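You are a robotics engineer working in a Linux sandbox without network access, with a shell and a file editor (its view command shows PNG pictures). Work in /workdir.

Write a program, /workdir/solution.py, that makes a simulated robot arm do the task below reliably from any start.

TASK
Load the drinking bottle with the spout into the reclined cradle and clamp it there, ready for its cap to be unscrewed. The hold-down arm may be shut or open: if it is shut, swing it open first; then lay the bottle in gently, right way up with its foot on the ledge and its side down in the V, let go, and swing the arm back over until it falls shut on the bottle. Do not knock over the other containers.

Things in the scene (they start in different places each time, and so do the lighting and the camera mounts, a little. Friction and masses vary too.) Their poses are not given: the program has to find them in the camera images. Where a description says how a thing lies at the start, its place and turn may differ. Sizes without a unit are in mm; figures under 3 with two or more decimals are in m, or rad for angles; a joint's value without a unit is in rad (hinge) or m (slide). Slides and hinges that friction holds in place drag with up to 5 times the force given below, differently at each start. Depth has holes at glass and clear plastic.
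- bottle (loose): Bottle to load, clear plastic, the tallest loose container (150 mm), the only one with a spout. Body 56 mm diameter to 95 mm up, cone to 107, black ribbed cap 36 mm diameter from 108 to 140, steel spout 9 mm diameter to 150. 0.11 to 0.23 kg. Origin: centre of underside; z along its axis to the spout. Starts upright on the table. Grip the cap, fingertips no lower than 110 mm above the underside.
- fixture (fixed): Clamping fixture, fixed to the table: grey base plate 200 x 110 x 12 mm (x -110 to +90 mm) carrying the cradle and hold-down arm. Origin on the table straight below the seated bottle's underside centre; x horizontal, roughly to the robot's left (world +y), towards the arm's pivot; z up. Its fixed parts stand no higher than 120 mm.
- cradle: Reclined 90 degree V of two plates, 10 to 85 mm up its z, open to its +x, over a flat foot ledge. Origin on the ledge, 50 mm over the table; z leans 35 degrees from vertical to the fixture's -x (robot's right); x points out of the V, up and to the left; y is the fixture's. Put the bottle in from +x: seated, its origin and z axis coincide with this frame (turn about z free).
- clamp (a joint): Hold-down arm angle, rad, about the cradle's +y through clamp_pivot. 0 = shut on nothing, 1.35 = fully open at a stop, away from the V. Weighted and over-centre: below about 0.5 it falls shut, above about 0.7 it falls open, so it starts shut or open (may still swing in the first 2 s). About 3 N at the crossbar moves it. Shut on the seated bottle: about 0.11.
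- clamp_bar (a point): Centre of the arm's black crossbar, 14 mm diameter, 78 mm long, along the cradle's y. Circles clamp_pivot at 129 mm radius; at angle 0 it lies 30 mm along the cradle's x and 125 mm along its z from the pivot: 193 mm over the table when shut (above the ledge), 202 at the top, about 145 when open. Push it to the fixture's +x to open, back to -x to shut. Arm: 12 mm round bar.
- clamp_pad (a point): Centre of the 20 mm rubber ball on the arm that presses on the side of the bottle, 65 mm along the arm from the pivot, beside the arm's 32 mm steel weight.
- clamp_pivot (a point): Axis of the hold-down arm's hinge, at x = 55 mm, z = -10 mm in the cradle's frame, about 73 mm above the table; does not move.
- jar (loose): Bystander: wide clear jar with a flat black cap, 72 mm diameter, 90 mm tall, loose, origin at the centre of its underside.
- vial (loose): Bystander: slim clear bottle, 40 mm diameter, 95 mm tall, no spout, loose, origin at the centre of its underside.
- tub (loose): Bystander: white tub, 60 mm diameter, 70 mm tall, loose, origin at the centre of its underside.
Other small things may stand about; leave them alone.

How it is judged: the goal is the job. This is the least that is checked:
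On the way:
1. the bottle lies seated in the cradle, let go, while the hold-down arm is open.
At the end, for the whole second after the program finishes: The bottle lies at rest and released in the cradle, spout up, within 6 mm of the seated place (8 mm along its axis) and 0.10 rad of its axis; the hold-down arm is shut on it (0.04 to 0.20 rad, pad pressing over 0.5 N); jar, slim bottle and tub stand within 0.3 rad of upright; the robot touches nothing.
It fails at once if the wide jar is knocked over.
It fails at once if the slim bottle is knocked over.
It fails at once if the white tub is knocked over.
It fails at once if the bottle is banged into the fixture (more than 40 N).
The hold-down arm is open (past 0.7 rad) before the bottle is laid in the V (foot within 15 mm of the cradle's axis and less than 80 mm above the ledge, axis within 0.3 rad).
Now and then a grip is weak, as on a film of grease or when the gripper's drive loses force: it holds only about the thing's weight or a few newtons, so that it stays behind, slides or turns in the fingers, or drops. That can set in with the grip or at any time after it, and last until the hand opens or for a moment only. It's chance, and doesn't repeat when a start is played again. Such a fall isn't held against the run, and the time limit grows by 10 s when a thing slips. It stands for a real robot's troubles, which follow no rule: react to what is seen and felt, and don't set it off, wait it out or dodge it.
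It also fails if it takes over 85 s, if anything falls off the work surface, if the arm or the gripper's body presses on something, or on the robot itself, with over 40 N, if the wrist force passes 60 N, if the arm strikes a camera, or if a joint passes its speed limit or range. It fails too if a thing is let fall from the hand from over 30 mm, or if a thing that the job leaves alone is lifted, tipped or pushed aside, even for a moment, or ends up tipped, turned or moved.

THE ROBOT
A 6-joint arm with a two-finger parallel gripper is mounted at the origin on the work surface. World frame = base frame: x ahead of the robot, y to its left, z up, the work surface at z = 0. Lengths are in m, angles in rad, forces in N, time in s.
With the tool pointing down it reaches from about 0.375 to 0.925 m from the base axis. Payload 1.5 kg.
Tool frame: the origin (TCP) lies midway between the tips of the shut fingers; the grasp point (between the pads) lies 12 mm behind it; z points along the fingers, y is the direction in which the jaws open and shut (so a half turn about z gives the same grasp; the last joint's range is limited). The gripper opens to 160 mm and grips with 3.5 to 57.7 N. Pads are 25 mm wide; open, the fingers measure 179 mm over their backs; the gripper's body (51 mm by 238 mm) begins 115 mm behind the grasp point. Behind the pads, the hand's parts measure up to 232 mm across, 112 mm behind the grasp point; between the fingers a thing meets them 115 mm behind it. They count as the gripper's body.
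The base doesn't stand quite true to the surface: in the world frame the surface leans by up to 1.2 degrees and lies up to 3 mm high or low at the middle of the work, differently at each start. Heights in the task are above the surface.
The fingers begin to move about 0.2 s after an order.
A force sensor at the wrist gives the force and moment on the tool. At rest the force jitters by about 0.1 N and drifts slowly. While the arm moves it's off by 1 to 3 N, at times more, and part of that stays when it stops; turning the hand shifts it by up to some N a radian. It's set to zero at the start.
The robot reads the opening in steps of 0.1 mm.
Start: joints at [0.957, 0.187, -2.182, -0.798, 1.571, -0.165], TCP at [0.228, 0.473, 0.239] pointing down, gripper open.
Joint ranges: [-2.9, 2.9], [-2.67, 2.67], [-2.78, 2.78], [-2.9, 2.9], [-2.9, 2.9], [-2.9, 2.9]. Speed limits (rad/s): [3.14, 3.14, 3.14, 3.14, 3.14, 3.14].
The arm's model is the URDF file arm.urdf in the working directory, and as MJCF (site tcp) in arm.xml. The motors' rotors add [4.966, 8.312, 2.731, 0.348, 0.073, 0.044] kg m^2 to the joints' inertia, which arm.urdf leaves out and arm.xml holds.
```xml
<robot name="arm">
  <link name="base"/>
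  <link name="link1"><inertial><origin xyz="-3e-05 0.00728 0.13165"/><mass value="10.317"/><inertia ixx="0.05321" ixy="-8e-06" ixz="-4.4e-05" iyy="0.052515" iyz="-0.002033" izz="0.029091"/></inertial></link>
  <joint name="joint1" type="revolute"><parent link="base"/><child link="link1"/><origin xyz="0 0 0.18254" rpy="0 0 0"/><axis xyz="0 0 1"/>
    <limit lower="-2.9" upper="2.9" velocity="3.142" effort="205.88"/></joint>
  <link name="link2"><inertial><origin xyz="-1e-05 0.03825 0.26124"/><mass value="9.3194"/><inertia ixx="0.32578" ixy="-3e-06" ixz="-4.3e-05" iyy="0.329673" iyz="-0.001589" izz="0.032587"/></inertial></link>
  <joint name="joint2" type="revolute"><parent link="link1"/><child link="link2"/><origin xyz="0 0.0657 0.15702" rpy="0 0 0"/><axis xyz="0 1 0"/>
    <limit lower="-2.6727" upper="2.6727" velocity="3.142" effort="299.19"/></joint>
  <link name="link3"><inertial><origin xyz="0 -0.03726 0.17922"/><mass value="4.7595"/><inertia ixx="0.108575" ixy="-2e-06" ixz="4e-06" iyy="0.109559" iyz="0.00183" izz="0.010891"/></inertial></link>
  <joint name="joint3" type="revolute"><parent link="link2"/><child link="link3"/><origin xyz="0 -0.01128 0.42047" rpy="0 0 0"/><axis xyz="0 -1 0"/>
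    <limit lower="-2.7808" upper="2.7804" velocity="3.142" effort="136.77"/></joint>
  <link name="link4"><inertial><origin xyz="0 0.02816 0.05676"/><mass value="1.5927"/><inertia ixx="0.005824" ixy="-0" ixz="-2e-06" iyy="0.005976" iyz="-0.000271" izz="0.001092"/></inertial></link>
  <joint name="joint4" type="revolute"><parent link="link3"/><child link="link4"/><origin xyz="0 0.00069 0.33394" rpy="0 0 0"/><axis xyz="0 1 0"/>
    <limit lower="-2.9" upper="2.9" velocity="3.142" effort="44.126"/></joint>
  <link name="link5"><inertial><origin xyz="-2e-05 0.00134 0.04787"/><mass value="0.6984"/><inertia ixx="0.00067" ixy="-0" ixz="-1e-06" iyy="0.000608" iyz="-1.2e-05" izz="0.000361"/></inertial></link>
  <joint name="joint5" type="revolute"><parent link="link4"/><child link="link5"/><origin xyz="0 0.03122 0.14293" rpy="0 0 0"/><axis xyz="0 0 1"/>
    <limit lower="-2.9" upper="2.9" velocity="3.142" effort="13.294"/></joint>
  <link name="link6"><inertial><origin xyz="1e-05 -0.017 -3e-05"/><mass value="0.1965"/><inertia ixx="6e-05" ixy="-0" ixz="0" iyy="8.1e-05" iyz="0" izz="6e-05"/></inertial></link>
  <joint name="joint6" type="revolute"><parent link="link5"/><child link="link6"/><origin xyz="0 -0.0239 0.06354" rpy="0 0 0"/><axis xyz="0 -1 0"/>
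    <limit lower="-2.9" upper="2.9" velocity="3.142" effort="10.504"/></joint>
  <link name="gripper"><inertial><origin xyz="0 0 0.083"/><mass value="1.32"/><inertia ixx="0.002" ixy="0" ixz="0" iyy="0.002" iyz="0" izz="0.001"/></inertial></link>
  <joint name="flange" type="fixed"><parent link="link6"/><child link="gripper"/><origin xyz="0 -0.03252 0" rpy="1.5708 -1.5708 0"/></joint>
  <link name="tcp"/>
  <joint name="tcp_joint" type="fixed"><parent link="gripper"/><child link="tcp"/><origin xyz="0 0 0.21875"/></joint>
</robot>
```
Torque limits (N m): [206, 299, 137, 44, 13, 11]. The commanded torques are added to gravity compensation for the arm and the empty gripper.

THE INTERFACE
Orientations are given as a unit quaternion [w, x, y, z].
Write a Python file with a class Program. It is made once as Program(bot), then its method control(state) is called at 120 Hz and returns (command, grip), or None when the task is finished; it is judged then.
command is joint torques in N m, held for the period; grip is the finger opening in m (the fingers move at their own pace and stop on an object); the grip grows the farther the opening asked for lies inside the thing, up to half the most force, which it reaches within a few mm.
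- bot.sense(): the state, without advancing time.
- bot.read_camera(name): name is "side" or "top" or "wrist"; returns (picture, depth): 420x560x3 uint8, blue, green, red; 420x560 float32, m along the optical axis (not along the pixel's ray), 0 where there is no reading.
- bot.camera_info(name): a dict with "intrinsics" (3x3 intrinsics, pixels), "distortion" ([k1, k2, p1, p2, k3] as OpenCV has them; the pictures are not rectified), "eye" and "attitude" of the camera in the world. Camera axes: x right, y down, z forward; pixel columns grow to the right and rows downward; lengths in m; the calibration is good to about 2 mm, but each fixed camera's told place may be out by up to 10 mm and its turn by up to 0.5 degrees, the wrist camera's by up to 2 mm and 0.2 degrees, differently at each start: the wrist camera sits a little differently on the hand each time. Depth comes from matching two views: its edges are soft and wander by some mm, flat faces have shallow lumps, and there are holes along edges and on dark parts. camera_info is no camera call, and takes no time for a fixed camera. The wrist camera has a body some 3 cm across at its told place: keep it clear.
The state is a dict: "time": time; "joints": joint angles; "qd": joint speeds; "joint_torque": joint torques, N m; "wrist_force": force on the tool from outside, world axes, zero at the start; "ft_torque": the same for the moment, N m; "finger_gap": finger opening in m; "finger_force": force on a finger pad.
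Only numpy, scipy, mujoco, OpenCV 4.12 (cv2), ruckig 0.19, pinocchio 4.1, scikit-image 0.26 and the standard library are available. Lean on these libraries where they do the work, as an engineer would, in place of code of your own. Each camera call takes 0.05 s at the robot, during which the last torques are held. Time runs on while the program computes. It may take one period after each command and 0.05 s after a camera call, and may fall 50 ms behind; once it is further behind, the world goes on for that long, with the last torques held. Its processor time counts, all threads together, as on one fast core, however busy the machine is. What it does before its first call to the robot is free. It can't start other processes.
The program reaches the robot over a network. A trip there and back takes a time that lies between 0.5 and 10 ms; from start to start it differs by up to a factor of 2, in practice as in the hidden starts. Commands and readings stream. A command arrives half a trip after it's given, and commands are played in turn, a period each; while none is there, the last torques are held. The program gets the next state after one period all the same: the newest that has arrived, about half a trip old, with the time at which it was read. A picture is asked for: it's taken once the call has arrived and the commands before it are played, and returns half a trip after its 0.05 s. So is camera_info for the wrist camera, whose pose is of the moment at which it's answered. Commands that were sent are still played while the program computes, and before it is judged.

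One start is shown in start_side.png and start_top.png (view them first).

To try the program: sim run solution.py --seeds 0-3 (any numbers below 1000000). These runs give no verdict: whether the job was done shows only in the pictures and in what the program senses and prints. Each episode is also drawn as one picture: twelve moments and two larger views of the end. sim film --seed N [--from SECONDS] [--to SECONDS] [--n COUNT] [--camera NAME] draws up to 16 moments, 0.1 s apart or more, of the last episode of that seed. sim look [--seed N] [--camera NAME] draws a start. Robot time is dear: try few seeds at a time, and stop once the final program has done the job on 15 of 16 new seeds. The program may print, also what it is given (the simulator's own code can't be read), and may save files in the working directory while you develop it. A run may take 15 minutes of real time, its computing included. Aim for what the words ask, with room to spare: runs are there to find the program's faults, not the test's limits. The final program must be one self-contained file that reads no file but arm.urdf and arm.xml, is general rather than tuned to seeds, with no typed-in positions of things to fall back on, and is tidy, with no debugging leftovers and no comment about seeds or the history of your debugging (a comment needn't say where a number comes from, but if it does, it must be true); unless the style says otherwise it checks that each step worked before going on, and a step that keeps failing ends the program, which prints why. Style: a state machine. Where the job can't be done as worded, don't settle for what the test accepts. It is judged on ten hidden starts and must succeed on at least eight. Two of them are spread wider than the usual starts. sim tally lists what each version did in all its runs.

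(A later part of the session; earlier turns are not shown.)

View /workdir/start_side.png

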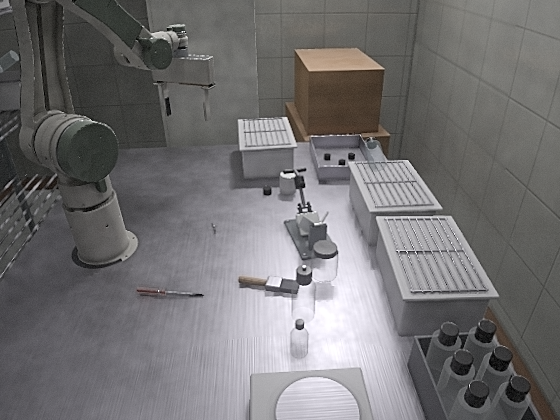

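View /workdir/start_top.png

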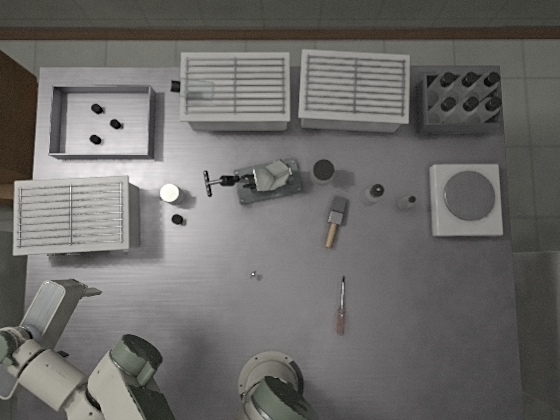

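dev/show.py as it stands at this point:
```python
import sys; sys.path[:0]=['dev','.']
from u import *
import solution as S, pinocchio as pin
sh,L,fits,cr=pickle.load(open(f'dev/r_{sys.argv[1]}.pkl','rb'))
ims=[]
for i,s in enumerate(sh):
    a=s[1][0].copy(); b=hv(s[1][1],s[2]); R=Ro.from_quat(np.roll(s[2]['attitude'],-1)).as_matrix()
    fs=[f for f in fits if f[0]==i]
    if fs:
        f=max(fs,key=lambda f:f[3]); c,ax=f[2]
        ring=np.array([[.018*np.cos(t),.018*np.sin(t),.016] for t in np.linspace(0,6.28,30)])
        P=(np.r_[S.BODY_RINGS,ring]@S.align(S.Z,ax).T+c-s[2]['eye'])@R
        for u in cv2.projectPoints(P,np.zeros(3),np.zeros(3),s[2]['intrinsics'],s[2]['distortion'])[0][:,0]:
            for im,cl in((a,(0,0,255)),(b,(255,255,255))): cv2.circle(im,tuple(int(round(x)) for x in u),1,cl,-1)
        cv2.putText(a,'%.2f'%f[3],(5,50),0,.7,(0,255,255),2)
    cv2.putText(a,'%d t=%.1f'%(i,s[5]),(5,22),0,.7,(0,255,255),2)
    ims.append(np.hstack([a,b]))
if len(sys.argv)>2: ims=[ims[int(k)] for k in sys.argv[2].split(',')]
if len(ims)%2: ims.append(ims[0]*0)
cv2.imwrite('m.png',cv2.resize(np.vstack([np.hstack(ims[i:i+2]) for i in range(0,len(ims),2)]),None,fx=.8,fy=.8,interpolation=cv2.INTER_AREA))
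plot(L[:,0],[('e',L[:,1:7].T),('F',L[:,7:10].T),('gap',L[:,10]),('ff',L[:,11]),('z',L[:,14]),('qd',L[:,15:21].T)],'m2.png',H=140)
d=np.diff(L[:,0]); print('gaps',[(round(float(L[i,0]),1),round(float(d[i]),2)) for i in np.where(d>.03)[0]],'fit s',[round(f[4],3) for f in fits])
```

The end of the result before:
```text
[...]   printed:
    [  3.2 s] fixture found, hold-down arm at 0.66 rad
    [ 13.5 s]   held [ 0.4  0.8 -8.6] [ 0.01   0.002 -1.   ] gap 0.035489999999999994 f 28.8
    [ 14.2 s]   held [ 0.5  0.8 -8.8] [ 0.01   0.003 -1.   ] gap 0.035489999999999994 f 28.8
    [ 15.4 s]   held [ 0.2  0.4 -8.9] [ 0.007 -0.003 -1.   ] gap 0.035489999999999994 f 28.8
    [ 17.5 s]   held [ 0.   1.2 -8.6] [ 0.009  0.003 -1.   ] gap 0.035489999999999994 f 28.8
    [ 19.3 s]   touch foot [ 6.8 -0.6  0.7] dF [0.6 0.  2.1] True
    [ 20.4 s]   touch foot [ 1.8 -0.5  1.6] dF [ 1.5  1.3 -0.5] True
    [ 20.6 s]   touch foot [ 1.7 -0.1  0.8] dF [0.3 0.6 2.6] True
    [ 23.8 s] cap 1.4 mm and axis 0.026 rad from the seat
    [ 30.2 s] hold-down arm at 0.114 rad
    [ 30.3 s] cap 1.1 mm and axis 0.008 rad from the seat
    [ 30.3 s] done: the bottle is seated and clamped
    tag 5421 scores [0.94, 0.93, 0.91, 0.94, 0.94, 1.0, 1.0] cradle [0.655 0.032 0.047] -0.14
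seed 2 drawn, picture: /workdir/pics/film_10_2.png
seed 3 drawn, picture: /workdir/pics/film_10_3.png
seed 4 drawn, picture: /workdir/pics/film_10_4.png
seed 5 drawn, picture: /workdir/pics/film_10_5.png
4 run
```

```bash
cd /workdir; cat > dev/drop.py <<'E'

_B2=Program
class Program(_B2):
    t0=None
    def carry(s):
        if s.t0 is None: s.t0=s.state['time']+DELAY; s.say('HARNESS DROP')
        return (yield from super().carry())
    def choose_grasp(s,v):
        s.say(f'  bottle {s.bottle.cap.round(3)} {s.bottle.axis.round(2)} spot {s.spot.round(3)}')
        return super().choose_grasp(v)
    def control(s,st):
        r=super().control(st)
        if r is not None and s.t0 and 0<st['time']-s.t0<.15: return r[0],.05
        return r
E
(cat solution.py dev/tail.py; echo DELAY=0.2; cat dev/drop.py) > dev/rund.py; sim run dev/rund.py --seeds 2,6
```

```text
seed 2: ran (37.44 s, 0.46 s of it while the program computed)
  peaks (forces smoothed over 0.04 s; joint_speed as a share of its limit): {'wrist_N': 5.51, 'joint_speed': 0.42}
  printed:
    [  2.3 s] fixture found, hold-down arm at 1.35 rad
    [  4.0 s]   bottle [ 0.649 -0.303  0.119] [-0.   -0.01  1.  ] spot [ 0.651 -0.299  0.125]
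    [  6.6 s]   held [ 0.1  0.1 -8.6] [ 0.007 -0.003 -1.   ] gap 0.035489999999999994 f 28.8
    [  7.3 s]   held [ 0.3  0.2 -8.7] [ 0.008 -0.003 -1.   ] gap 0.035489999999999994 f 28.8
    [  8.6 s]   held [ 0.4  0.5 -9. ] [ 0.008 -0.    -1.   ] gap 0.035489999999999994 f 28.8
    [  8.6 s] HARNESS DROP
    [  9.5 s] carry failed: the bottle slipped out of the fingers
    [ 17.2 s]   bottle [0.753 0.009 0.027] [0.71 0.7  0.09] spot [ 0.709 -0.038  0.034]
    [ 17.2 s] measure_bottle failed: there is no way to get the fingers to the cap
    [ 24.4 s]   bottle [0.753 0.009 0.027] [0.71 0.7  0.09] spot [ 0.709 -0.038  0.033]
    [ 24.4 s] measure_bottle failed: there is no way to get the fingers to the cap
    [ 31.5 s]   bottle [0.753 0.009 0.027] [0.71 0.7  0.1 ] spot [ 0.709 -0.038  0.034]
    [ 31.5 s] measure_bottle failed: there is no way to get the fingers to the cap
    [ 36.0 s] giving up after 4 tries of measure_bottle; last, measure_bottle failed: there is no way to get the fingers to the cap
    tag 8682 scores [0.86, 0.87, 0.88, 0.85, 0.0, 0.67, 0.0, 1.0, 1.0, 0.0, 0.0, 0.65, 0.0, 1.0, 1.0, 0.0, 0.0, 0.7, 0.0, 1.0, 1.0, 0.0, 0.0] cradle [0.573 0.004 0.049] -0.28
seed 6: ran (44.58 s, 0.28 s of it while the program computed)
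  peaks (forces smoothed over 0.04 s; joint_speed as a share of its limit): {'wrist_N': 7.61, 'joint_speed': 0.57}
  printed:
    [  1.9 s] fixture found, hold-down arm at 0.00 rad
    [ 11.3 s]   bottle [ 0.612 -0.372  0.124] [ 0.02 -0.    1.  ] spot [ 0.61  -0.368  0.124]
    [ 13.9 s]   held [ 0.6  0.5 -8.6] [ 0.008  0.    -1.   ] gap 0.035489999999999994 f 28.8
    [ 14.6 s]   held [ 0.5  0.8 -8.7] [ 0.008  0.003 -1.   ] gap 0.035489999999999994 f 28.8
    [ 15.9 s]   held [ 0.9  0.8 -9.1] [ 0.008 -0.007 -1.   ] gap 0.035489999999999994 f 28.8
    [ 15.9 s] HARNESS DROP
    [ 16.7 s] carry failed: the bottle slipped out of the fingers
    [ 24.6 s]   bottle [ 0.677 -0.118  0.027] [0.82 0.57 0.05] spot [ 0.617 -0.158  0.028]
    [ 30.3 s]   held [ 8.3  1.1 -8.1] [-0.894 -0.003 -0.448] gap 0.035489999999999994 f 28.8
    [ 31.0 s]   held [ 7.2  1.1 -7.2] [-0.854 -0.002 -0.521] gap 0.035489999999999994 f 28.9
    [ 32.7 s]   held [ 7.4  0.7 -7.6] [-0.853 -0.    -0.522] gap 0.035489999999999994 f 28.8
    [ 38.6 s]   held [ 7.4  0.9 -7.3] [-0.855 -0.    -0.519] gap 0.035489999999999994 f 28.8
    [ 40.5 s]   touch foot [ 6.  -0.7  0.3] dF [0.6 0.3 2.1] True
    [ 41.7 s]   touch foot [ 0.8 -1.2  1. ] dF [ 1.4 -0.1  0.1] True
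    [ 42.0 s]   touch foot [ 0.7 -1.2  0.4] dF [0.3 0.  1.5] True
    [ 42.4 s] let_go failed: the place is out of the arm's reach
    [ 42.7 s] recover failed: the place is out of the arm's reach
    [ 43.0 s] recover failed: the place is out of the arm's reach
    [ 43.3 s] recover failed: the place is out of the arm's reach
    [ 43.3 s] giving up after 4 tries of recover; last, recover failed: the place is out of the arm's reach
    tag 5900 scores [0.98, 0.93, 0.92, 0.95, 0.0, 0.63, 0.0, 1.0, 1.0, 0.0, 0.96, 1.0, 0.98, 0.97] cradle [0.501 0.115 0.053] -0.09
seed 2 drawn, picture: /workdir/pics/film_12_2.png
seed 6 drawn, picture: /workdir/pics/film_12_6.png
2 run
```

```bash
cd /workdir; python3 dev/show.py 8682 8,9 >/dev/null; cp m.png m3.png; python3 dev/show.py 5900 9,10,13,14; python3 -c "
import cv2,numpy as np,pickle
cv2.imwrite('m.png',np.vstack([cv2.imread('m3.png'),cv2.imread('m.png')]))
sh=pickle.load(open('dev/r_5900.pkl','rb'))[0]
for s in sh[-5:]: print(s[3].round(2))"; cp dev/r_8682.pkl dev/k_8682.pkl; cp dev/r_5900.pkl dev/k_5900.pkl
```

View /workdir/m.png

View /workdir/pics/film_12_6.png

```text
gaps [(0.2, 0.22), (1.9, 0.21), (9.4, 0.08), (11.2, 0.08), (13.8, 0.07), (14.5, 0.08), (15.8, 0.07), (19.7, 0.08), (21.4, 0.07), (21.8, 0.07), (24.3, 0.07), (30.2, 0.07), (30.9, 0.07), (32.6, 0.07), (38.5, 0.07)] fit s [0.019, 0.016, 0.018, 0.018, 0.004, 0.029, 0.003, 0.02, 0.024, 0.002, 0.024, 0.022, 0.021, 0.016]
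[-0.4   0.38 -1.97 -0.78  1.57 -0.32]
[-0.17  0.98 -1.4  -0.48  1.26  2.42]
[-0.17  0.96 -1.4  -0.46  1.26  2.42]
[-0.17  0.66 -1.19  0.05  1.26  2.42]
[ 0.09  0.81 -2.66 -2.42  1.23 -1.97]
```

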